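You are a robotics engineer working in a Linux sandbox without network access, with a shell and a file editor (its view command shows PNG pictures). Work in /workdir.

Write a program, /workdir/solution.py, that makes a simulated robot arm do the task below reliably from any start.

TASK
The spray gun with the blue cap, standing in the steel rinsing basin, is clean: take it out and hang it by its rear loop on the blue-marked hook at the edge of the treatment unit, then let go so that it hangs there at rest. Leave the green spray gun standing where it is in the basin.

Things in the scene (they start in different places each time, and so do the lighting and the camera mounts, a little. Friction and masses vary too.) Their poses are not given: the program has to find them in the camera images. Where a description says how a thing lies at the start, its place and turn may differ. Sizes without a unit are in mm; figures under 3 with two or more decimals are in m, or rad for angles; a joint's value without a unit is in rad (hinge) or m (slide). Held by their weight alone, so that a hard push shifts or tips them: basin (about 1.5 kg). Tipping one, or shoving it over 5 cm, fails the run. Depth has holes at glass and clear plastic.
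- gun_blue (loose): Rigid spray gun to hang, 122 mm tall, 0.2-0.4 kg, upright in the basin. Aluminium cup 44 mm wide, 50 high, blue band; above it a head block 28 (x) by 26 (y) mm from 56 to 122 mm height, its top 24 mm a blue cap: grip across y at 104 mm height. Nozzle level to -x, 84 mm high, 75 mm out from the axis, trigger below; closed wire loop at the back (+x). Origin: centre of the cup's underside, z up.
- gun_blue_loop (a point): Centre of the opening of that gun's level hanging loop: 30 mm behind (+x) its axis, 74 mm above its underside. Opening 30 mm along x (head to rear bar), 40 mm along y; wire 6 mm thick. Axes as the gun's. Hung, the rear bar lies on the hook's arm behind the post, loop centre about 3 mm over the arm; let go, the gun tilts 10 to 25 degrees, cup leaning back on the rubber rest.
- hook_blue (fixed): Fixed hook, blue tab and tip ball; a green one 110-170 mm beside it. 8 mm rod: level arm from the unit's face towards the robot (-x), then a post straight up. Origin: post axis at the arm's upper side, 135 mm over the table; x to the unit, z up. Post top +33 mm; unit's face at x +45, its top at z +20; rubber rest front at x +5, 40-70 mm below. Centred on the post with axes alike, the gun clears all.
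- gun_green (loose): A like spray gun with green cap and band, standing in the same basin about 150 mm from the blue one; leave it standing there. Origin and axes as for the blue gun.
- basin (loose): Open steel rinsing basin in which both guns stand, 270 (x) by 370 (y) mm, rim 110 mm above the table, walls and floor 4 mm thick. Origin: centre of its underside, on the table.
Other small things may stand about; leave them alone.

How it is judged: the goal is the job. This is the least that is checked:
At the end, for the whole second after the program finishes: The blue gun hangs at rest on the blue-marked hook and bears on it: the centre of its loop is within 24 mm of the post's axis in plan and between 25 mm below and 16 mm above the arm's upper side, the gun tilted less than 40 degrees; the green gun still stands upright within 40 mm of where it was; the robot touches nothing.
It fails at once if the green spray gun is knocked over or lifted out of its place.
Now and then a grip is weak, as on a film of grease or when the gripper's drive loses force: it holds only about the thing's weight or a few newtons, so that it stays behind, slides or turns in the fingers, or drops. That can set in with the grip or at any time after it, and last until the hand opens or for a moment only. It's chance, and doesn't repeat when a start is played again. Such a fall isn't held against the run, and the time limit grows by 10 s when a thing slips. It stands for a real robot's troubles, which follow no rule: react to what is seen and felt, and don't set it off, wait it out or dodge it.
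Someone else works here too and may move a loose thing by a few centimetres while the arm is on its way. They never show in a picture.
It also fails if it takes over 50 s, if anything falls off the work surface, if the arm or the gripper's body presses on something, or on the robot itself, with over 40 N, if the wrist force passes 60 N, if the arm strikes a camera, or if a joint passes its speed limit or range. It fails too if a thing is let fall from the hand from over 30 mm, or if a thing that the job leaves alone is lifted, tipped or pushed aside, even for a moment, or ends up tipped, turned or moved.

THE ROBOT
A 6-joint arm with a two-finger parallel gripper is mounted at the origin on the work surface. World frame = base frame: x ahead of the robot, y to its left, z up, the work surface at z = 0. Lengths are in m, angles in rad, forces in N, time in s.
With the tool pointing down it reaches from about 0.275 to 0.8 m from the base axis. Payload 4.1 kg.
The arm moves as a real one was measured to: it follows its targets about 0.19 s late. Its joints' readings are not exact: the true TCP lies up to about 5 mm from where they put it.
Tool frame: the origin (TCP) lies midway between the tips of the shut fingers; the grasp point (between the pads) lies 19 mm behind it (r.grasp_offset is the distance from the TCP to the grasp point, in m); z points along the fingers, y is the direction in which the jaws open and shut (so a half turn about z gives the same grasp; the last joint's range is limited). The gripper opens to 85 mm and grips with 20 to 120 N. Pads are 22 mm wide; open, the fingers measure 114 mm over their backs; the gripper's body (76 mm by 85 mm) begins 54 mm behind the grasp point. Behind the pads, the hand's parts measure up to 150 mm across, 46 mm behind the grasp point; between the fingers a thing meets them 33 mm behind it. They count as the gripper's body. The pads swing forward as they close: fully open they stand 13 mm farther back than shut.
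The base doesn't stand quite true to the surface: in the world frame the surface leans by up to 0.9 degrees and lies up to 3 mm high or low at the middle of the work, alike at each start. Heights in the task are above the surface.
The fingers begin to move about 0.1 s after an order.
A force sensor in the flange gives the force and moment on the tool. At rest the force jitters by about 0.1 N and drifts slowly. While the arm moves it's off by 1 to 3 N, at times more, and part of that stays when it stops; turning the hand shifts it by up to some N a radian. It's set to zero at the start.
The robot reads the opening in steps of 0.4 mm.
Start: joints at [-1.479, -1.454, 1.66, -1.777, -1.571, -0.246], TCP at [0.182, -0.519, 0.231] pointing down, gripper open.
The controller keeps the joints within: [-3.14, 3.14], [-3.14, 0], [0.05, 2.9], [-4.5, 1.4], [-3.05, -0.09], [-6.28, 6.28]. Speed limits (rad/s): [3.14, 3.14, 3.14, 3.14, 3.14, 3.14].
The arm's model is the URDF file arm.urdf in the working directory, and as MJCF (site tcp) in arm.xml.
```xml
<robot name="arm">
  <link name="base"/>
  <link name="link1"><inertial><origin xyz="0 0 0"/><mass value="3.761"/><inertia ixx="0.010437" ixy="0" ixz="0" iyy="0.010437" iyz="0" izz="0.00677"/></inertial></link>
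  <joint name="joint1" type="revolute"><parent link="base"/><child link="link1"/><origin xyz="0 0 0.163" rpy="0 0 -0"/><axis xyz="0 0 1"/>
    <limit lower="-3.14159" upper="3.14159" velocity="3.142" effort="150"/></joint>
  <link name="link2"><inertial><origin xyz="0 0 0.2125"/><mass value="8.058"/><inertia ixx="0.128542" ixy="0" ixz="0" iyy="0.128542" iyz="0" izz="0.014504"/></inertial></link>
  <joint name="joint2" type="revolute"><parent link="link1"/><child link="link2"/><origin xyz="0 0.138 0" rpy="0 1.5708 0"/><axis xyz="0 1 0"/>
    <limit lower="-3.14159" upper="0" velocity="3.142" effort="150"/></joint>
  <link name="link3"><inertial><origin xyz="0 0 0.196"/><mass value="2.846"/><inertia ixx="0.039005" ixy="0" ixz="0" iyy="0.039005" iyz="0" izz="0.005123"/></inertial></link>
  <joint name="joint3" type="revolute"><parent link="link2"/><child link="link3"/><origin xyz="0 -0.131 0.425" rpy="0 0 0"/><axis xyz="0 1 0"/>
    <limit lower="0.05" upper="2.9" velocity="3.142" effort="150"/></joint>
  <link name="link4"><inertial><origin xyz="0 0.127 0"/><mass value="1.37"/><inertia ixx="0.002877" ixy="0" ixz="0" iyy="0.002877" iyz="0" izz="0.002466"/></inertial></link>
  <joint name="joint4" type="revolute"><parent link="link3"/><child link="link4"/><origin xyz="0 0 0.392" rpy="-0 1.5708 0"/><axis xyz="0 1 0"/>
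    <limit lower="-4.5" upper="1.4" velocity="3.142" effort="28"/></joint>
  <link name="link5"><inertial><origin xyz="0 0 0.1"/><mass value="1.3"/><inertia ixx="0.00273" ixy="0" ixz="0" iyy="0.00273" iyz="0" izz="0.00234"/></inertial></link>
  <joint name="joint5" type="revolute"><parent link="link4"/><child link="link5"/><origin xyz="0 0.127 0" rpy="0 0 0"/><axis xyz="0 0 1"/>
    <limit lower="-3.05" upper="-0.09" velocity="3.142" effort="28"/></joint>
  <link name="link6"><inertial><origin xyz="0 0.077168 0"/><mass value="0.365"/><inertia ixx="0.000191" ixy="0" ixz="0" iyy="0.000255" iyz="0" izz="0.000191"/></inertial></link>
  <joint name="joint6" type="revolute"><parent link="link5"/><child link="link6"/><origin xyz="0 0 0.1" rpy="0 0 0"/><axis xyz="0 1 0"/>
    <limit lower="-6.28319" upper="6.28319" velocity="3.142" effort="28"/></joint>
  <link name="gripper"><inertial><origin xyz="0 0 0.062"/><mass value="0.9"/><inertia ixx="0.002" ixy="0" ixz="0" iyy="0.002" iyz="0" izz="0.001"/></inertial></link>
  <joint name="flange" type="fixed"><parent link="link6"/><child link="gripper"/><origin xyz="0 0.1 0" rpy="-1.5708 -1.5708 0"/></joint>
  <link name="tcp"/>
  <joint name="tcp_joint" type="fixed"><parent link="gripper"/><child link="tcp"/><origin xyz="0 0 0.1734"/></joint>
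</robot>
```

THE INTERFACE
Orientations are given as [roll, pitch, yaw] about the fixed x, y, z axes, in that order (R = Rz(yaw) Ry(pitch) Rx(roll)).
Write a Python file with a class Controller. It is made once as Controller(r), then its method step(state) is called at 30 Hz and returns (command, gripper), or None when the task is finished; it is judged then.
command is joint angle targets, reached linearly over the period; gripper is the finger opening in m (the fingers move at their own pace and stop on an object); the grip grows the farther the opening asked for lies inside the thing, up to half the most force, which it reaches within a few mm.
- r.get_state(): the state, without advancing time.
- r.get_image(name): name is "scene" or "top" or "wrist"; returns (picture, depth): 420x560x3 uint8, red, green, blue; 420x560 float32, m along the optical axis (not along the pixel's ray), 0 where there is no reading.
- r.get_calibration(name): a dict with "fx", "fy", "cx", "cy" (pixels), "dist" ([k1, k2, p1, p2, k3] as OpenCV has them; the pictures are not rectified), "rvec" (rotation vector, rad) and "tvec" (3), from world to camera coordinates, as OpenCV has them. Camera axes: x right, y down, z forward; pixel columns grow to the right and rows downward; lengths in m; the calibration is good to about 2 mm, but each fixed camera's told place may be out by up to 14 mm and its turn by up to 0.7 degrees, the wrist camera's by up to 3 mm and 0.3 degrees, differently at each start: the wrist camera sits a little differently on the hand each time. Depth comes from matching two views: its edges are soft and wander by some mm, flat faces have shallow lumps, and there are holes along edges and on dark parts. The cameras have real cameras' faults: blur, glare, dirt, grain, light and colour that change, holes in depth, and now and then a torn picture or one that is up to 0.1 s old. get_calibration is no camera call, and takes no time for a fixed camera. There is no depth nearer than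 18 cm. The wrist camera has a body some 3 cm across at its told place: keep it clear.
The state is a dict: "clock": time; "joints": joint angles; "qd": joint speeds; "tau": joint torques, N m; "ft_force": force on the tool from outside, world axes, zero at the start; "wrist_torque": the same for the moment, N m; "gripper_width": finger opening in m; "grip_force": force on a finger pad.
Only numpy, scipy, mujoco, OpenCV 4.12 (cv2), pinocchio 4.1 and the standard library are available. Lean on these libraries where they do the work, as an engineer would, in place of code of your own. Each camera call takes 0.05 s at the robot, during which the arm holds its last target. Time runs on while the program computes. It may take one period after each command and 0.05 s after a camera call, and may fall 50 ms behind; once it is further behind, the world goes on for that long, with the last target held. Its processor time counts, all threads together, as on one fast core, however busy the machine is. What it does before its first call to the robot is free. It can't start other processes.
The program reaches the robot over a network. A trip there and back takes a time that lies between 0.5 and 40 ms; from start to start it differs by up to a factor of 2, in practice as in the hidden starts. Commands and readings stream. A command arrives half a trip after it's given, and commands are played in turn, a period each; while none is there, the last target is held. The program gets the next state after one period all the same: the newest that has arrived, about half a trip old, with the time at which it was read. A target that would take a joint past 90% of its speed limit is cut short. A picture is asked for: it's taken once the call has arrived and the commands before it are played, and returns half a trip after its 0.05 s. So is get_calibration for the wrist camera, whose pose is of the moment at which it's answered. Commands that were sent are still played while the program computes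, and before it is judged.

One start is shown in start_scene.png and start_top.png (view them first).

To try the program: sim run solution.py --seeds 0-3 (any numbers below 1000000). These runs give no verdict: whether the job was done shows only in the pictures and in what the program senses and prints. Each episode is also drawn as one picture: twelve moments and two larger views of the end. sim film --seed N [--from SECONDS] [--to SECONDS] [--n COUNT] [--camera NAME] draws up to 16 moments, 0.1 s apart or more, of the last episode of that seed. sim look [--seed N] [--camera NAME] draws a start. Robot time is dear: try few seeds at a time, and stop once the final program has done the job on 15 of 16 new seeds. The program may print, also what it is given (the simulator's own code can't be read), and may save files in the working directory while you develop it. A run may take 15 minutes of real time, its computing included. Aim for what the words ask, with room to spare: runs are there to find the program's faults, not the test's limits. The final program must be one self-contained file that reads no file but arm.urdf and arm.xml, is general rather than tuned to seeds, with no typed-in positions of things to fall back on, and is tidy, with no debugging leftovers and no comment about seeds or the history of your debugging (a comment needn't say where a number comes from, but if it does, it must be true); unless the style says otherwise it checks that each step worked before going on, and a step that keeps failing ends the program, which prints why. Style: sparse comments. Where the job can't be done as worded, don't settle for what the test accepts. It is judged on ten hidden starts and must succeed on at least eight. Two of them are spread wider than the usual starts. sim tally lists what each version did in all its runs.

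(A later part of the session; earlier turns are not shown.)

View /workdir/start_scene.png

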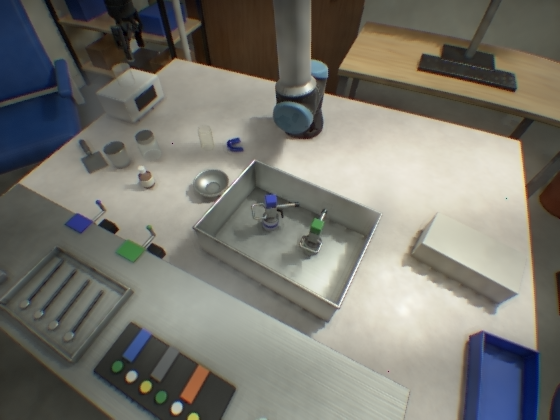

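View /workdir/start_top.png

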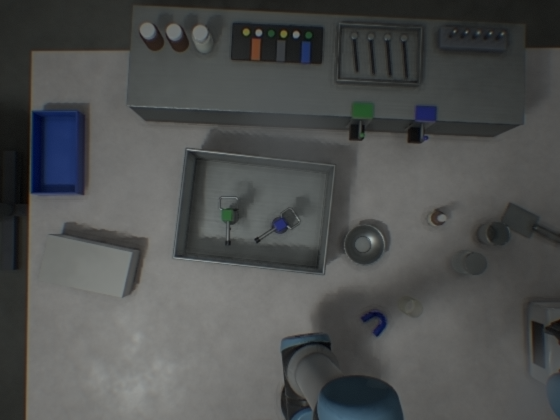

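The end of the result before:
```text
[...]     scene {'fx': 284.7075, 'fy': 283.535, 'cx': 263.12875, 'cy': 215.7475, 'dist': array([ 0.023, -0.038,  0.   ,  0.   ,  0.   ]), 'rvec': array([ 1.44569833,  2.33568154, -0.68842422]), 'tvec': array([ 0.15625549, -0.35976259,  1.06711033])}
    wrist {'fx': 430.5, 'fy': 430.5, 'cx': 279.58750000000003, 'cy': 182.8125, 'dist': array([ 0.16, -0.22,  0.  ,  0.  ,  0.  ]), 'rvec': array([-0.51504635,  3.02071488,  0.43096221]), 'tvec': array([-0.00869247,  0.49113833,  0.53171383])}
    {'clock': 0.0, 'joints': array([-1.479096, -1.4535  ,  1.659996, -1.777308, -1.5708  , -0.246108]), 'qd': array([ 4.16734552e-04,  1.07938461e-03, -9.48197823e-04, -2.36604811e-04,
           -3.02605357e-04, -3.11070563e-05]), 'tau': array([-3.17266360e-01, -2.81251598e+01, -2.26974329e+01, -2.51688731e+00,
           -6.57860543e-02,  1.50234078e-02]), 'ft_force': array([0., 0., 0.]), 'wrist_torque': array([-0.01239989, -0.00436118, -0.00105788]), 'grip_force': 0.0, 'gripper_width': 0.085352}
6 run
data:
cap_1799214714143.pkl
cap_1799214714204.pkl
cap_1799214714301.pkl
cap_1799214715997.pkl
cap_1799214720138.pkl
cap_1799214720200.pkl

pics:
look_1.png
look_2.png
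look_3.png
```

```bash
cd /workdir; cat > dev/a.py <<'E'
import numpy as np, pickle, glob, cv2, mujoco
np.set_printoptions(precision=4,suppress=True)
m=mujoco.MjModel.from_xml_path('arm.xml'); d=mujoco.MjData(m)
def cloud(dep,c):
    K=np.array([[c['fx'],0,c['cx']],[0,c['fy'],c['cy']],[0,0,1]])
    u,v=np.meshgrid(np.arange(560.),np.arange(420.))
    n=cv2.undistortPoints(np.stack([u,v],-1).reshape(-1,1,2),K,c['dist']).reshape(420,560,2)
    P=np.dstack([n,np.ones((420,560))])*dep[...,None]
    R=cv2.Rodrigues(c['rvec'])[0]
    return (P-c['tvec'])@R
rows=[]
for f in sorted(glob.glob('data/cap*')):
    D=pickle.load(open(f,'rb'))
    d.qpos[:]=D['st']['joints']; mujoco.mj_kinematics(m,d)
    Rt=d.site_xmat[0].reshape(3,3); p=d.site_xpos[0]
    for n in ('top','scene','wrist'):
        c=D[n][2]; R=cv2.Rodrigues(c['rvec'])[0]; o=-R.T@c['tvec']; print(n,o,end=' ')
    print()
    im,dep,c=D['top']; P=cloud(dep,c)
    h=cv2.applyColorMap(np.clip(P[...,2]/0.2*255,0,255).astype(np.uint8),cv2.COLORMAP_TURBO); h[dep==0]=0
    rows.append(np.hstack([im[...,::-1],h,D['wrist'][0][...,::-1]]))
    hsv=cv2.cvtColor(im,cv2.COLOR_RGB2HSV)
    for nm,(a,b) in dict(blue=(105,135),green=(45,80)).items():
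        M=((hsv[...,0]>a)&(hsv[...,0]<b)&(hsv[...,1]>90)&(hsv[...,2]>30)).astype(np.uint8)
        n,L=cv2.connectedComponents(M)
        for i in range(1,n):
            k=(L==i)&(dep>0)
            if k.sum()>15: print('  ',nm,(L==i).sum(),k.sum(),np.median(P[k],0),np.median(hsv[k],0))
print(Rt,p); print(Rt.T@R.T, Rt.T@(o-p))
cv2.imwrite('pics/a.png',np.vstack(rows[:3]));cv2.imwrite('pics/b.png',np.vstack(rows[3:]))
E
python dev/a.py
```

View /workdir/pics/a.png

```text
top [0.4292 0.089  1.3006] scene [0.8736 0.2537 0.6907] wrist [ 0.1972 -0.5881  0.3732] 
   blue 219 217 [0.8416 0.021  0.1714] [112. 128. 161.]
   blue 2623 2584 [0.6387 0.6731 0.011 ] [113. 114. 174.]
   blue 332 331 [ 0.7124 -0.2772  0.1644] [117. 154. 166.]
   blue 25 25 [ 0.6757 -0.2789  0.1128] [112. 140.  44.]
   blue 48 43 [ 0.7187  1.1676 -0.7122] [110.  94.  69.]
   blue 788 730 [ 0.5542  1.019  -0.2462] [111. 150.  95.]
   blue 123 105 [0.4887 0.2728 0.1253] [117. 140. 188.]
   blue 268 267 [ 0.2065 -0.1988  0.0065] [115. 148. 133.]
   blue 72 70 [ 0.1399 -0.5988  0.0823] [108. 109.  64.]
   blue 66 56 [0.0506 0.0282 0.2228] [108.  117.   94.5]
   green 32 32 [0.8813 0.0149 0.1712] [ 71. 103. 145.]
   green 248 248 [ 0.7112 -0.1283  0.1652] [ 64. 122. 155.]
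   green 50 50 [0.5345 0.3668 0.1282] [ 65.  99. 173.]
top [0.416  0.1045 1.3035] scene [0.8712 0.2687 0.688 ] wrist [ 0.1972 -0.5881  0.3732] 
   blue 240 239 [0.8599 0.025  0.1824] [113. 136.  84.]
   blue 2581 2548 [0.7078 0.6643 0.0364] [113. 116.  79.]
   blue 304 302 [ 0.7068 -0.246   0.1718] [117.  160.5  96. ]
   blue 21 17 [0.6278 0.4631 0.1225] [110. 108.  66.]
   blue 20 16 [0.5687 0.6536 0.0469] [114.   96.5 108. ]
   blue 119 117 [0.4811 0.3475 0.1362] [116. 139. 106.]
   blue 254 254 [ 0.2163 -0.185   0.0119] [115.  145.   81.5]
   blue 56 52 [ 0.1428 -0.5857  0.0816] [107.  128.   38.5]
   blue 24 16 [0.066  0.026  0.2296] [106. 132.  47.]
   blue 26 26 [0.0541 0.0446 0.2233] [108.  114.5  55. ]
   green 28 28 [0.9056 0.1045 0.1816] [ 69.  104.5  79.5]
   green 32 32 [0.8986 0.0151 0.1811] [ 66.5 105.   77. ]
   green 242 241 [ 0.7166 -0.1049  0.1742] [ 63. 126.  92.]
   green 81 75 [0.5447 0.2018 0.137 ] [ 63. 112. 100.]
top [0.3979 0.0919 1.2874] scene [0.8619 0.2335 0.6663] wrist [ 0.1972 -0.5881  0.3732] 
   blue 25 25 [0.9056 0.1302 0.1562] [107.  95.  42.]
   blue 257 254 [0.8398 0.1263 0.1628] [112.  146.   80.5]
   blue 357 355 [ 0.7282 -0.1805  0.1521] [116. 166.  85.]
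   blue 4147 4078 [0.6529 0.6867 0.0153] [112. 180.  81.]
   blue 81 25 [ 0.5364  1.0431 -0.2674] [111. 157.  36.]
   blue 162 134 [0.4859 0.1466 0.1086] [116.  153.5  96. ]
   blue 22 22 [ 0.4717 -0.4753  0.0433] [106.   94.5  46. ]
   blue 303 302 [ 0.1955 -0.1702 -0.0062] [115.  167.5  74. ]
   blue 86 77 [ 0.1271 -0.5707  0.0631] [107. 134.  40.]
   blue 19 17 [ 0.172  -0.0893  0.4685] [106. 103.  48.]
   blue 25 24 [ 0.1869 -0.0765  0.5883] [106.  115.5  57.5]
   blue 70 44 [0.0366 0.0524 0.218 ] [107.  114.   66.5]
   green 26 26 [0.8802 0.1254 0.1635] [74.  98.5 69.5]
   green 40 40 [0.8737 0.2148 0.1632] [74. 99. 65.]
   green 264 263 [ 0.7176 -0.0292  0.1559] [ 67. 128.  77.]
   green 103 94 [0.4838 0.2809 0.121 ] [ 68. 119.  88.]
top [0.4263 0.0787 1.2723] scene [0.8548 0.2546 0.7108] wrist [ 0.1972 -0.5881  0.3732] 
   blue 233 233 [0.8726 0.0188 0.1715] [112. 131. 155.]
   blue 3702 3651 [0.6841 0.6799 0.0162] [113. 125. 165.]
   blue 311 309 [ 0.7158 -0.2416  0.1617] [117. 147. 172.]
   blue 84 79 [0.5323 0.2196 0.1265] [116. 110. 198.]
   blue 261 240 [ 0.2144 -0.1823  0.003 ] [115. 146. 103.]
   blue 47 47 [ 0.1254 -0.5845  0.0765] [107. 108.  82.]
   blue 29 17 [0.0597 0.0402 0.2306] [107. 103. 127.]
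   green 16 16 [0.9192 0.0985 0.1747] [ 67.5  96.  142.5]
   green 257 256 [ 0.7281 -0.1026  0.1632] [ 64. 121. 156.]
top [0.4139 0.1006 1.2762] scene [0.8653 0.2468 0.695 ] wrist [ 0.1972 -0.5881  0.3732] 
   blue 168 168 [0.9294 0.0963 0.159 ] [110.  101.   86.5]
   blue 16 16 [ 0.8933 -0.3611  0.1858] [110.5 114.5  73.5]
   blue 17 17 [0.8957 0.0627 0.1622] [109. 104.  80.]
   blue 258 257 [0.8642 0.0396 0.1633] [112. 138. 138.]
   blue 392 390 [ 0.721  -0.0881  0.155 ] [116. 164. 157.]
   blue 4242 4181 [0.6712 0.6684 0.0088] [113. 154. 145.]
   blue 34 34 [ 0.6824 -0.252   0.1   ] [110.  101.   54.5]
   blue 48 28 [ 0.6725 -0.0837  0.1183] [114.  101.5  76. ]
   blue 20 20 [ 0.48   -0.5223  0.0552] [112.  100.5  93. ]
   blue 168 140 [0.4661 0.2359 0.1113] [116. 152. 175.]
   blue 295 293 [ 0.2036 -0.1849 -0.0036] [115. 149.  97.]
   blue 112 109 [ 0.1348 -0.5844  0.0683] [108. 118.  67.]
   blue 82 69 [0.2017 0.0274 0.1924] [106. 102. 152.]
   blue 44 44 [0.1945 0.0066 0.2181] [108. 107.  63.]
   blue 77 76 [ 0.1733 -0.3606  0.483 ] [106.  102.5 132. ]
   blue 58 52 [ 0.209  -0.0743  0.5585] [106. 103.  85.]
   blue 30 30 [0.2038 0.0148 0.5666] [106.  102.  101.5]
   blue 225 222 [ 0.2005 -0.015   0.6129] [106. 126. 104.]
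   blue 115 94 [0.0463 0.041  0.2107] [108.  119.5 121. ]
   green 21 21 [0.9094 0.1211 0.1638] [ 74. 102. 131.]
   green 270 267 [ 0.7131 -0.2521  0.1562] [ 68. 128. 120.]
   green 94 88 [0.4749 0.1058 0.1172] [ 70. 113. 140.]
top [0.4021 0.0784 1.285 ] scene [0.8694 0.2762 0.6977] wrist [ 0.1972 -0.5881  0.3732] 
   blue 220 220 [0.8426 0.0688 0.1567] [111. 134. 114.]
   blue 3867 3763 [0.6644 0.6753 0.0035] [111. 161. 117.]
   blue 294 294 [ 0.692  -0.1961  0.1481] [117. 150. 152.]
   blue 737 706 [ 0.5581  1.03   -0.25  ] [110. 157.  83.]
   blue 121 95 [0.4978 0.269  0.1118] [117. 145. 147.]
   blue 52 52 [ 0.1961 -0.1902 -0.0099] [123.   97.5 146.5]
   blue 64 64 [ 0.1296 -0.5787  0.0612] [108. 109.  70.]
   green 25 25 [0.8804 0.064  0.1583] [ 68.  98. 104.]
   green 214 214 [ 0.7006 -0.0721  0.1491] [ 63. 116. 122.]
   green 75 60 [0.4651 0.1515 0.1119] [ 63. 113. 133.]
[[ 0.3314 -0.9435 -0.    ]
 [-0.9435 -0.3314  0.    ]
 [-0.      0.     -1.    ]] [ 0.1823 -0.5189  0.2313]
[[-0.0001 -0.9601 -0.2796]
 [ 1.      0.     -0.0004]
 [ 0.0004 -0.2796  0.9601]] [ 0.0702  0.0089 -0.1419]
```

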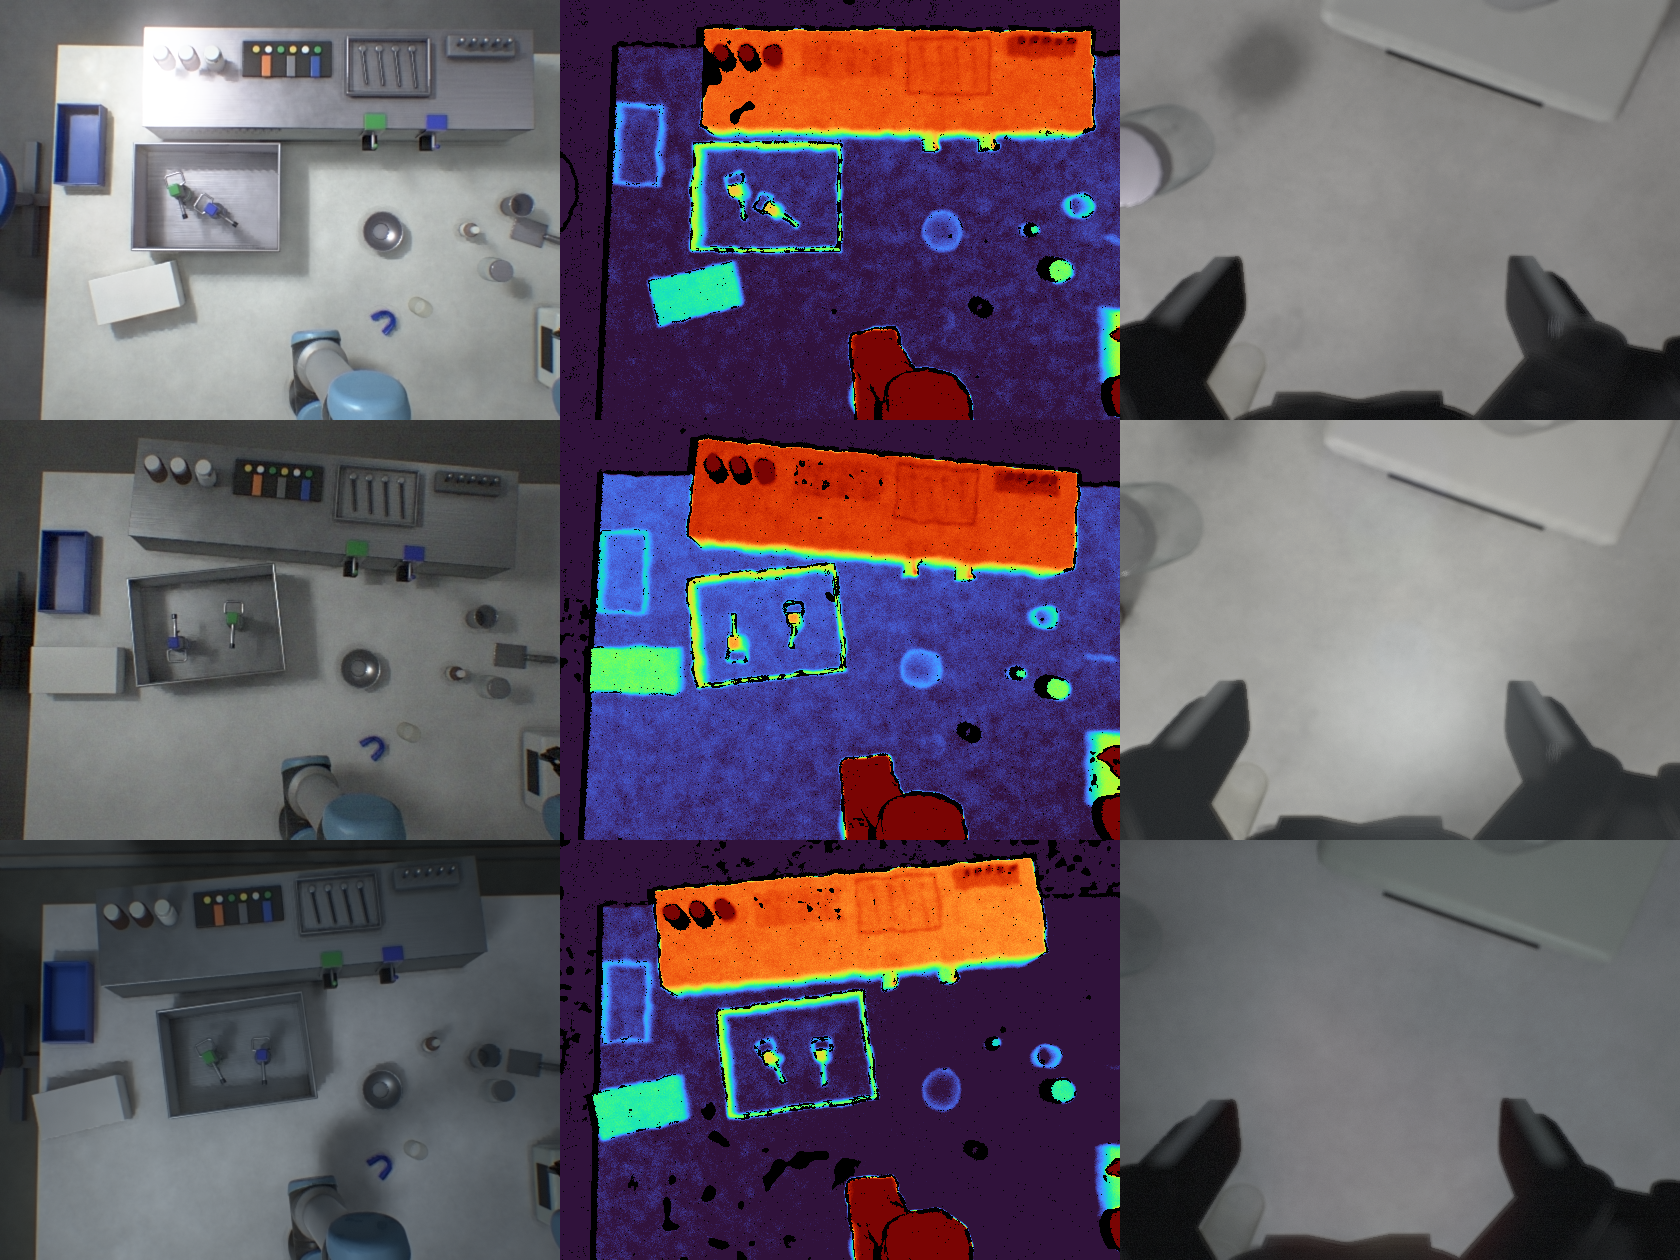

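```bash
cd /workdir; cat > dev/base.py <<'E'
import numpy as np, cv2, mujoco, pickle, time
from scipy.spatial.transform import Rotation as Rot
DT=1/30
def down(yaw):
    c,s=np.cos(yaw),np.sin(yaw); return np.array([[c,s,0],[s,-c,0],[0,0,-1.]])
def cloud(dep,c):
    K=np.array([[c['fx'],0,c['cx']],[0,c['fy'],c['cy']],[0,0,1]])
    u,v=np.meshgrid(np.arange(560.),np.arange(420.))
    n=cv2.undistortPoints(np.stack([u,v],-1).reshape(-1,1,2),K,c['dist']).reshape(420,560,2)
    P=np.dstack([n,np.ones((420,560))])*dep[...,None]
    R=cv2.Rodrigues(c['rvec'])[0]
    return (P-c['tvec'])@R
class Controller:
    def __init__(s,r):
        s.r=r; s.m=mujoco.MjModel.from_xml_path('arm.xml'); s.d=mujoco.MjData(s.m); s.g=None; s.w=0.085; s.log=[]; s.D={}
    def fk(s,q):
        s.d.qpos[:]=q; mujoco.mj_kinematics(s.m,s.d); return s.d.site_xpos[0].copy(), s.d.site_xmat[0].reshape(3,3).copy()
    def ik(s,p,R,q):
        q=q.copy(); J=np.zeros((6,6))
        for _ in range(20):
            a,B=s.fk(q); e=np.r_[p-a,cv2.Rodrigues(R@B.T)[0].ravel()]
            if abs(e).max()<1e-5: break
            mujoco.mj_comPos(s.m,s.d); mujoco.mj_jacSite(s.m,s.d,J[:3],J[3:],0)
            q+=np.linalg.solve(J.T@J+1e-5*np.eye(6),J.T@e)
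        return q
    def move(s,p,yaw,T,wait=.45):
        p0,y0=s.p,s.yaw; p=np.array(p); n=int(T/DT)
        for i in range(1,n+1):
            t=i/n; a=t**3*(10-15*t+6*t*t); s.p=p0+(p-p0)*a; s.yaw=y0+(yaw-y0)*a
            s.q=s.ik(s.p,down(s.yaw),s.q); yield
        for i in range(int(wait/DT)): yield
    def snap(s,k,n='wrist'):
        s.D[k]=(*s.r.get_image(n),s.r.get_calibration(n),s.st); return s.D[k]
    def blobs(s,v):
        im,dep,c,_=v; P=cloud(dep,c); hsv=cv2.cvtColor(im,cv2.COLOR_RGB2HSV)
        M=((hsv[...,0]>108)&(hsv[...,0]<135)&(hsv[...,1]>90)&(hsv[...,2]>30)).astype(np.uint8)
        n,L=cv2.connectedComponents(M); o=[]
        for i in range(1,n):
            k=(L==i)&(dep>0)
            if k.sum()>40: o.append((k.sum(),np.median(P[k],0)))
        return o,P
    def run(s):
        s.q=s.st['joints'].copy(); s.p,_=s.fk(s.q); s.yaw=s.q[0]-s.q[5]
        b,P=s.blobs(s.snap('top','top')); s.snap('scene','scene')
        tab=min([p for n,p in b if .14<p[2]<.19],key=lambda p:p[0])
        cap=max([(n,p) for n,p in b if .095<p[2]<.14 and p[0]>.3],key=lambda x:x[0])[1]
        yield from s.move([tab[0]-.08,tab[1],.26],0,2)
        s.snap('hook')
        yield from s.move([cap[0]-.0,cap[1],.24],0,1.8)
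        b,P=s.blobs(s.snap('gun'))
        cap=max([(n,p) for n,p in b if .1<p[2]<.14],key=lambda x:x[0])[1]
        d=P[...,:2]-cap[:2]; r=np.linalg.norm(d,axis=-1); k=(r>.055)&(r<.075)&(abs(P[...,2]-.092)<.012)
        ang=np.arctan2(-d[k][:,1],-d[k][:,0]); h,e=np.histogram(ang,72,(-np.pi,np.pi)); yaw=e[h.argmax()]+np.pi/72
        print(cap,yaw,h.max(),k.sum())
        yield from s.move([cap[0],cap[1],.18],yaw,1.8)
        s.snap('gun2')
        pickle.dump((s.D,s.log),open('data/w_%d.pkl'%(time.time()*1000),'wb'))
    def step(s,st):
        s.st=st
        if s.g is None: s.g=s.run()
        try: next(s.g)
        except StopIteration: return None
        s.log.append((st,s.q.copy()))
        return s.q,s.w
E
sim run dev/base.py --seeds 0-3
cat > dev/b.py <<'E'
import sys; sys.path.insert(0,'dev')
from base import *; import glob
for j,f in enumerate(sorted(glob.glob('data/w_*'))):
    D,log=pickle.load(open(f,'rb')); a=[];b=[]
    for k in ('hook','gun','gun2'):
        im,dep,c,_=D[k]; P=cloud(dep,c)
        h=cv2.applyColorMap(np.clip(P[...,2]/0.18*255,0,255).astype(np.uint8),cv2.COLORMAP_TURBO); h[dep==0]=0
        a.append(im[...,::-1]); b.append(h)
    cv2.imwrite('pics/w%d.png'%j,np.vstack([np.hstack(a),np.hstack(b)]))
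E
python dev/b.py
```

View /workdir/pics/w0.png

View /workdir/pics/w1.png

View /workdir/pics/w2.png

```text
seed 0: ran (8.86 s, 0.15 s of it while the program computed)
  peaks (forces smoothed over 0.04 s; joint_speed as a share of its limit): {'wrist_N': 1.0, 'joint_speed': 0.29}
  printed:
    [0.52664126 0.2114551  0.13202529] 0.3926990816987242 200 627
seed 1: ran (8.87 s, 0.16 s of it while the program computed)
  peaks (forces smoothed over 0.04 s; joint_speed as a share of its limit): {'wrist_N': 1.01, 'joint_speed': 0.32}
  printed:
    [0.49910687 0.13582943 0.13055447] 0.04363323129985824 200 406
seed 2: ran (8.82 s, 0.17 s of it while the program computed)
  peaks (forces smoothed over 0.04 s; joint_speed as a share of its limit): {'wrist_N': 1.3, 'joint_speed': 0.89}
  printed:
    [0.46877305 0.34746462 0.13154681] -3.097959422289935 253 504
seed 3: ran (8.79 s, 0.14 s of it while the program computed)
  peaks (forces smoothed over 0.04 s; joint_speed as a share of its limit): {'wrist_N': 1.21, 'joint_speed': 0.31}
  printed:
    [0.48822883 0.2840707  0.13282723] 1.0035643198967392 190 802
seed 0 drawn, picture: /workdir/pics/film_10_0.png
seed 1 drawn, picture: /workdir/pics/film_10_1.png
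seed 2 drawn, picture: /workdir/pics/film_10_2.png
seed 3 drawn, picture: /workdir/pics/film_10_3.png
4 run
```

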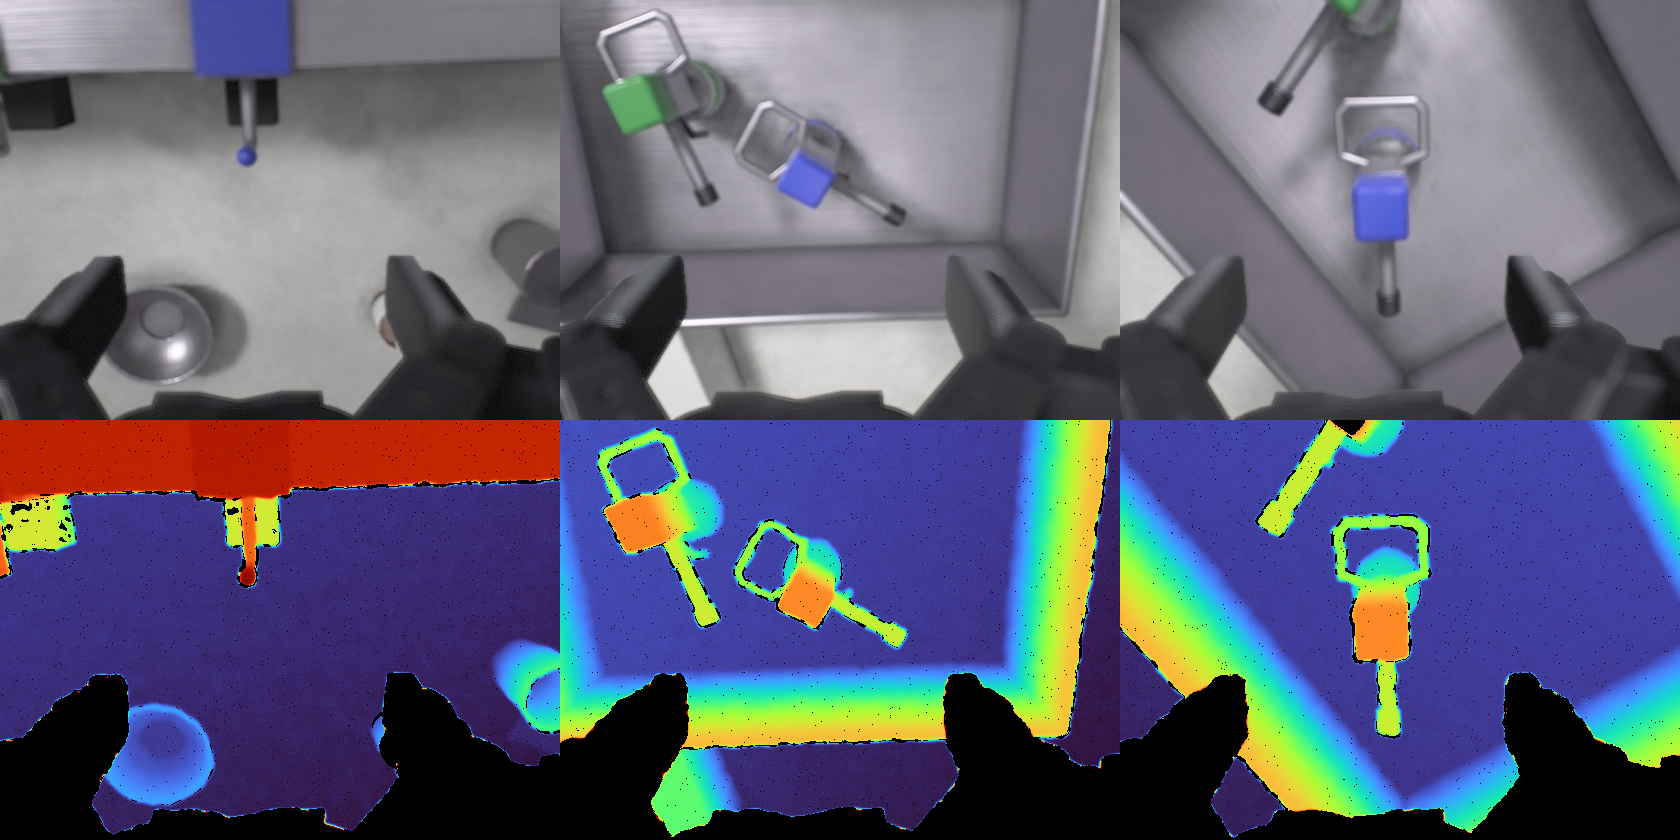

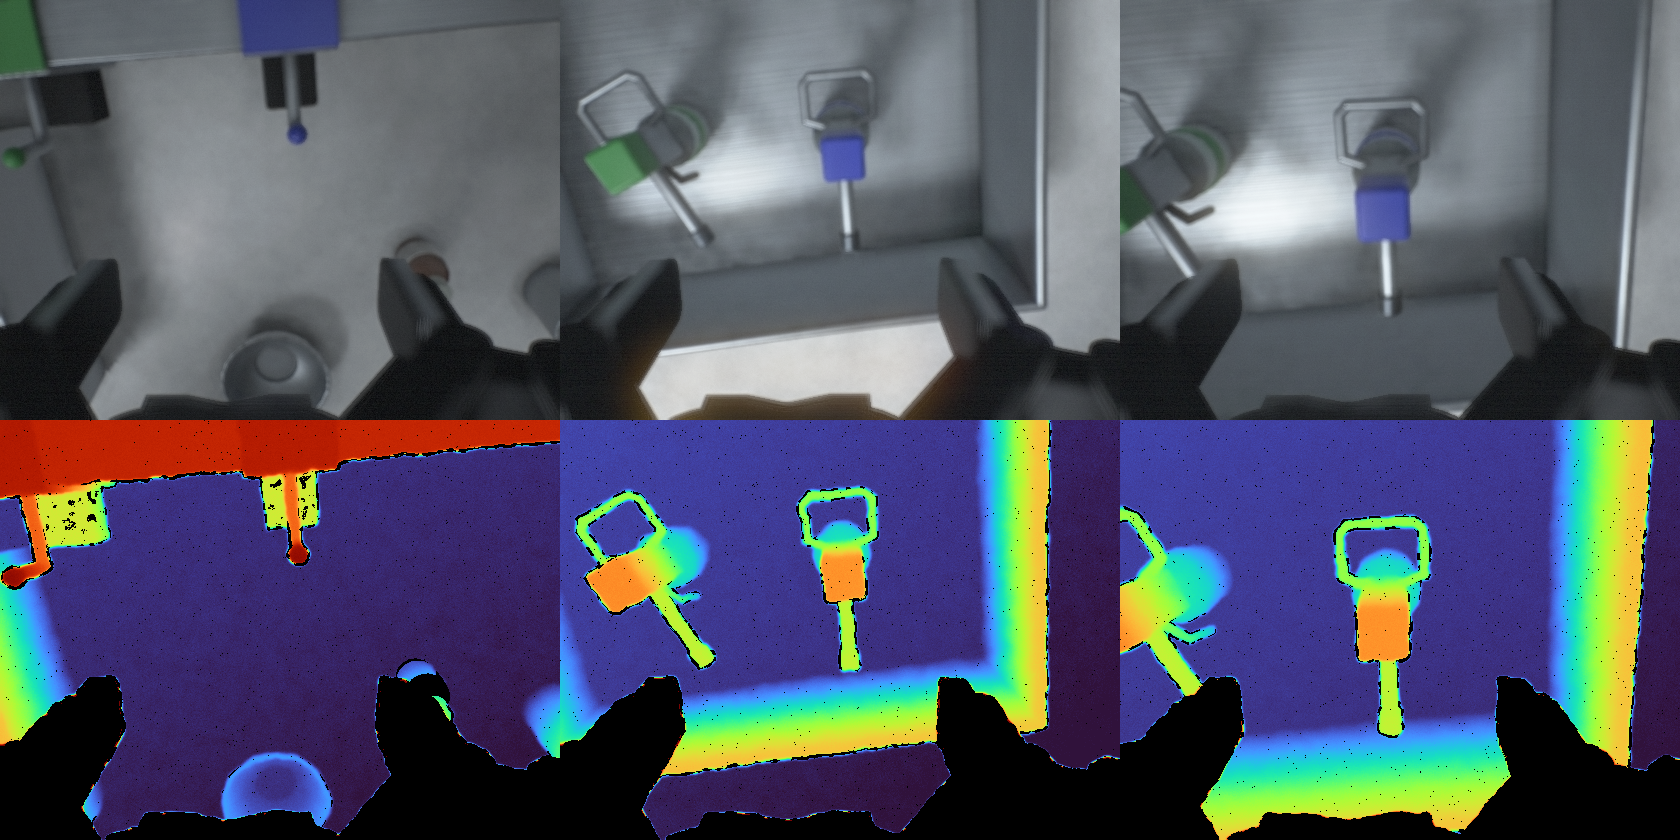

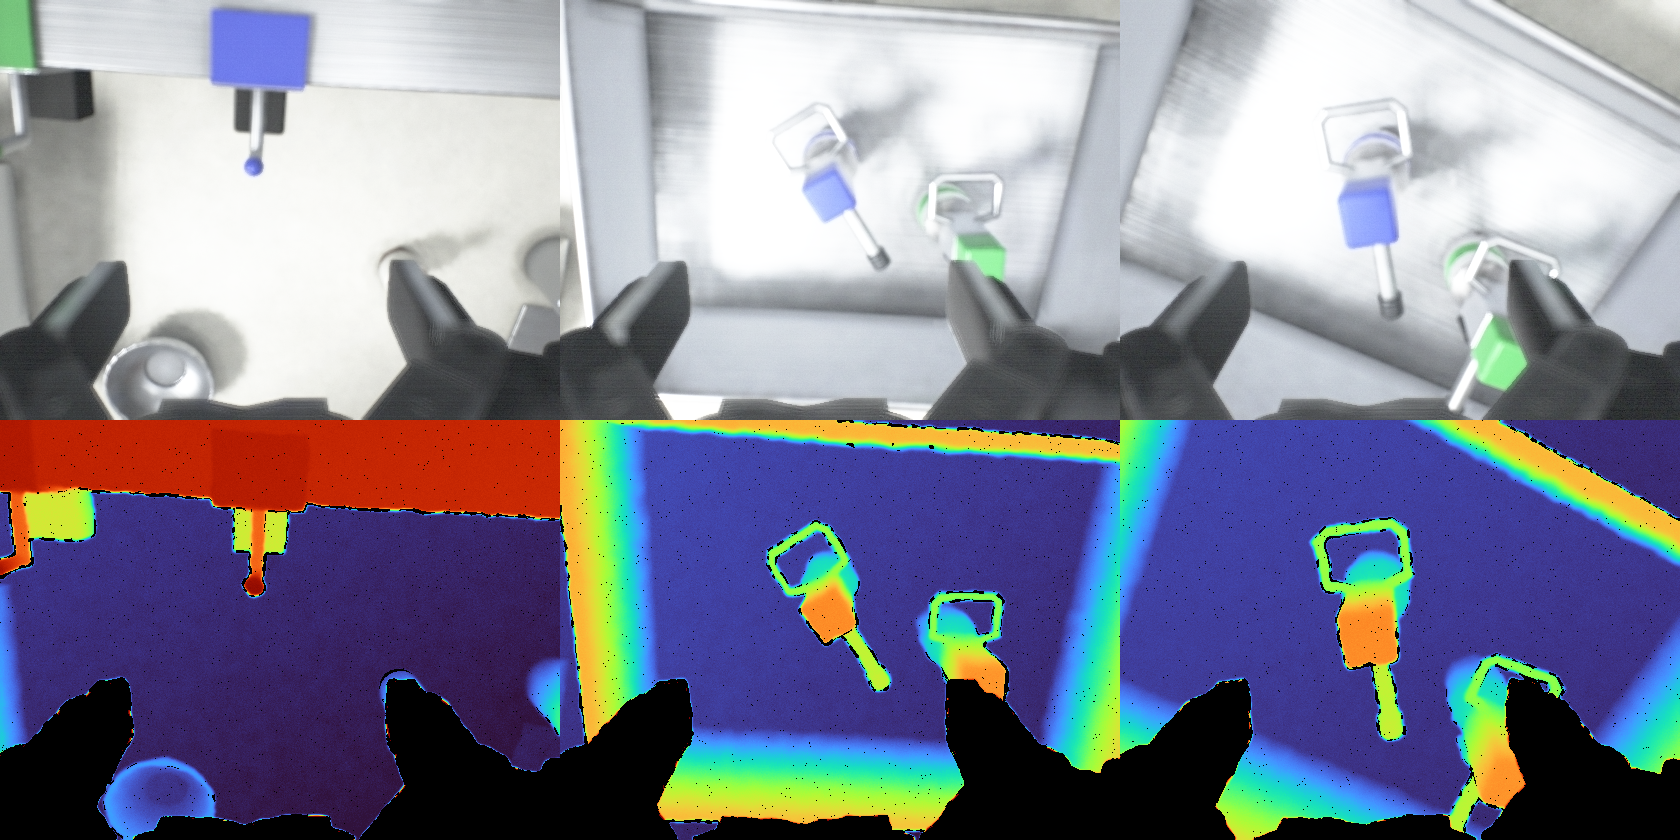

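```bash
cd /workdir; cat > dev/c.py <<'E'
import sys; sys.path.insert(0,'dev')
from base import *; import glob
np.set_printoptions(precision=4,suppress=True)
G=[];H=[]
def ortho(Q,C,a,b,lo,size,S=5000):
    im=np.zeros((int(size[1]*S),int(size[0]*S),3),np.uint8)
    for x in np.arange(np.ceil(lo[0]*100)/100,lo[0]+size[0],.01): cv2.line(im,(int((x-lo[0])*S),0),(int((x-lo[0])*S),2000),(0,0,160) if abs(x)<1e-6 else (50,50,50))
    for x in np.arange(np.ceil(lo[1]*100)/100,lo[1]+size[1],.01): y=im.shape[0]-int((x-lo[1])*S); cv2.line(im,(0,y),(2000,y),(0,0,160) if abs(x)<1e-6 else (50,50,50))
    for q,c in zip(Q,C): cv2.circle(im,(int((q[a]-lo[0])*S),im.shape[0]-int((q[b]-lo[1])*S)),1,tuple(int(v) for v in c[::-1]),-1)
    return im
for j,f in enumerate(sorted(glob.glob('data/w_*'))):
    D,log=pickle.load(open(f,'rb'))
    for k in ('gun','gun2'):
        im,dep,c,_=D[k]; P=cloud(dep,c); hsv=cv2.cvtColor(im,cv2.COLOR_RGB2HSV)
        B=(hsv[...,0]>105)&(hsv[...,0]<135)&(hsv[...,1]>60)&(dep>0)&(P[...,2]>.11)
        z=np.median(P[B][:,2]); T=B&(abs(P[...,2]-z)<.003); ctr=P[T].mean(0)
        d=P-ctr; r=np.linalg.norm(d[...,:2],axis=-1); n=(r>.058)&(r<.075)&(abs(d[...,2]+.034)<.006)
        v=-np.median(d[n],0); yaw=np.arctan2(v[1],v[0])
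        fl=(r<.06)&(P[...,2]<.025)&(dep>0)
        print(k,ctr,yaw,'floor',np.median(P[fl][:,2]),z-np.median(P[fl][:,2]),np.median(hsv[T],0))
        Q=d@Rot.from_euler('z',yaw).as_matrix()+[0,0,.122]; m=(r<.085)&(Q[...,2]>.008)&(dep>0)&(abs(Q[...,1])<.032)
        G.append((Q[m],im[m]))
    im,dep,c,_=D['hook']; P=cloud(dep,c); hsv=cv2.cvtColor(im,cv2.COLOR_RGB2HSV)
    B=((hsv[...,0]>105)&(hsv[...,0]<135)&(hsv[...,1]>80)).astype(np.uint8)
    n,L,S,_=cv2.connectedComponentsWithStats(B); o=np.argsort(-S[1:,4])+1
    tab=P[(L==o[0])&(dep>0)]; ball=P[(L==o[1])&(dep>0)]; b=np.median(ball,0)
    print('tab',np.median(tab,0),'ball',b,S[o[1]],np.median(dep[L==o[1]]),'table',np.median(P[(P[...,2]<.02)&(dep>0)][:,2]))
    v=np.median(tab,0)-b; yaw=np.arctan2(v[1],v[0]); Q=(P-b)@Rot.from_euler('z',yaw).as_matrix(); m=(abs(Q[...,1])<.04)&(Q[...,0]>-.03)&(dep>0)&(Q[...,2]>-.12)
    H.append((Q[m],im[m]))
Q=np.vstack([g[0] for g in G]);C=np.vstack([g[1] for g in G]); o=np.argsort(Q[:,2]); Q=Q[o];C=C[o]
a=np.vstack([ortho(Q,C,0,2,(-.09,0),(.16,.13)),ortho(Q,C,0,1,(-.09,-.04),(.16,.08))])
Q=np.vstack([g[0] for g in H]);C=np.vstack([g[1] for g in H]); o=np.argsort(Q[:,2]); Q=Q[o];C=C[o]
b=np.vstack([ortho(Q,C,0,2,(-.03,-.12),(.16,.13)),ortho(Q,C,0,1,(-.03,-.04),(.16,.08))])
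cv2.imwrite('pics/a.png',np.hstack([a,b]))
E
python dev/c.py
```

View /workdir/pics/a.png

View /workdir/pics/film_10_2.png

```text
gun [0.4883 0.2843 0.1329] -1.2406396999106675 floor 0.011754312918831757 0.12098619439773148 [118. 142. 218.]
gun2 [0.4891 0.2853 0.1329] -1.2768892608242044 floor 0.011498467129079846 0.12123730366041366 [117. 150. 215.]
tab [ 0.7116 -0.2665  0.1674] ball [ 0.6509 -0.2685  0.1731] [237 146  19  20 274] 0.23284857 table 0.006116797030331443
gun [0.4989 0.136  0.1306] 0.07341545461941548 floor 0.009364871950790915 0.12110129328243399 [117. 142. 175.]
gun2 [0.4993 0.135  0.1307] 0.08363399342535068 floor 0.009469345844939563 0.12109490445214079 [117. 131. 166.]
tab [ 0.7331 -0.1931  0.1666] ball [ 0.6791 -0.1987  0.1735] [288 124  19  20 288] 0.23003052 table 0.00517526655930557
gun [0.5222 0.2169 0.1323] 0.5229020645350867 floor 0.010633290808431659 0.12155346470812022 [113.  87. 254.]
gun2 [0.523  0.2165 0.1323] 0.5282626594350924 floor 0.01079755299704712 0.12139527478292464 [115. 105. 254.]
tab [ 0.7098 -0.2396  0.1666] ball [ 0.6491 -0.236   0.1736] [245 158  17  17 212] 0.23485063 table 0.004806187464509291
gun [0.4688 0.3471 0.1316] -3.050324579334696 floor 0.0106153873611754 0.12082599252371895 [117. 138. 218.]
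gun2 [0.4707 0.3498 0.1314] -3.0374691777068477 floor 0.010108013453972093 0.12124027844727327 [117. 133. 192.]
tab [ 0.6979 -0.2457  0.1659] ball [ 0.6377 -0.2419  0.1733] [250 163  13  15 135] 0.23594938 table 0.0046041797746814925
```

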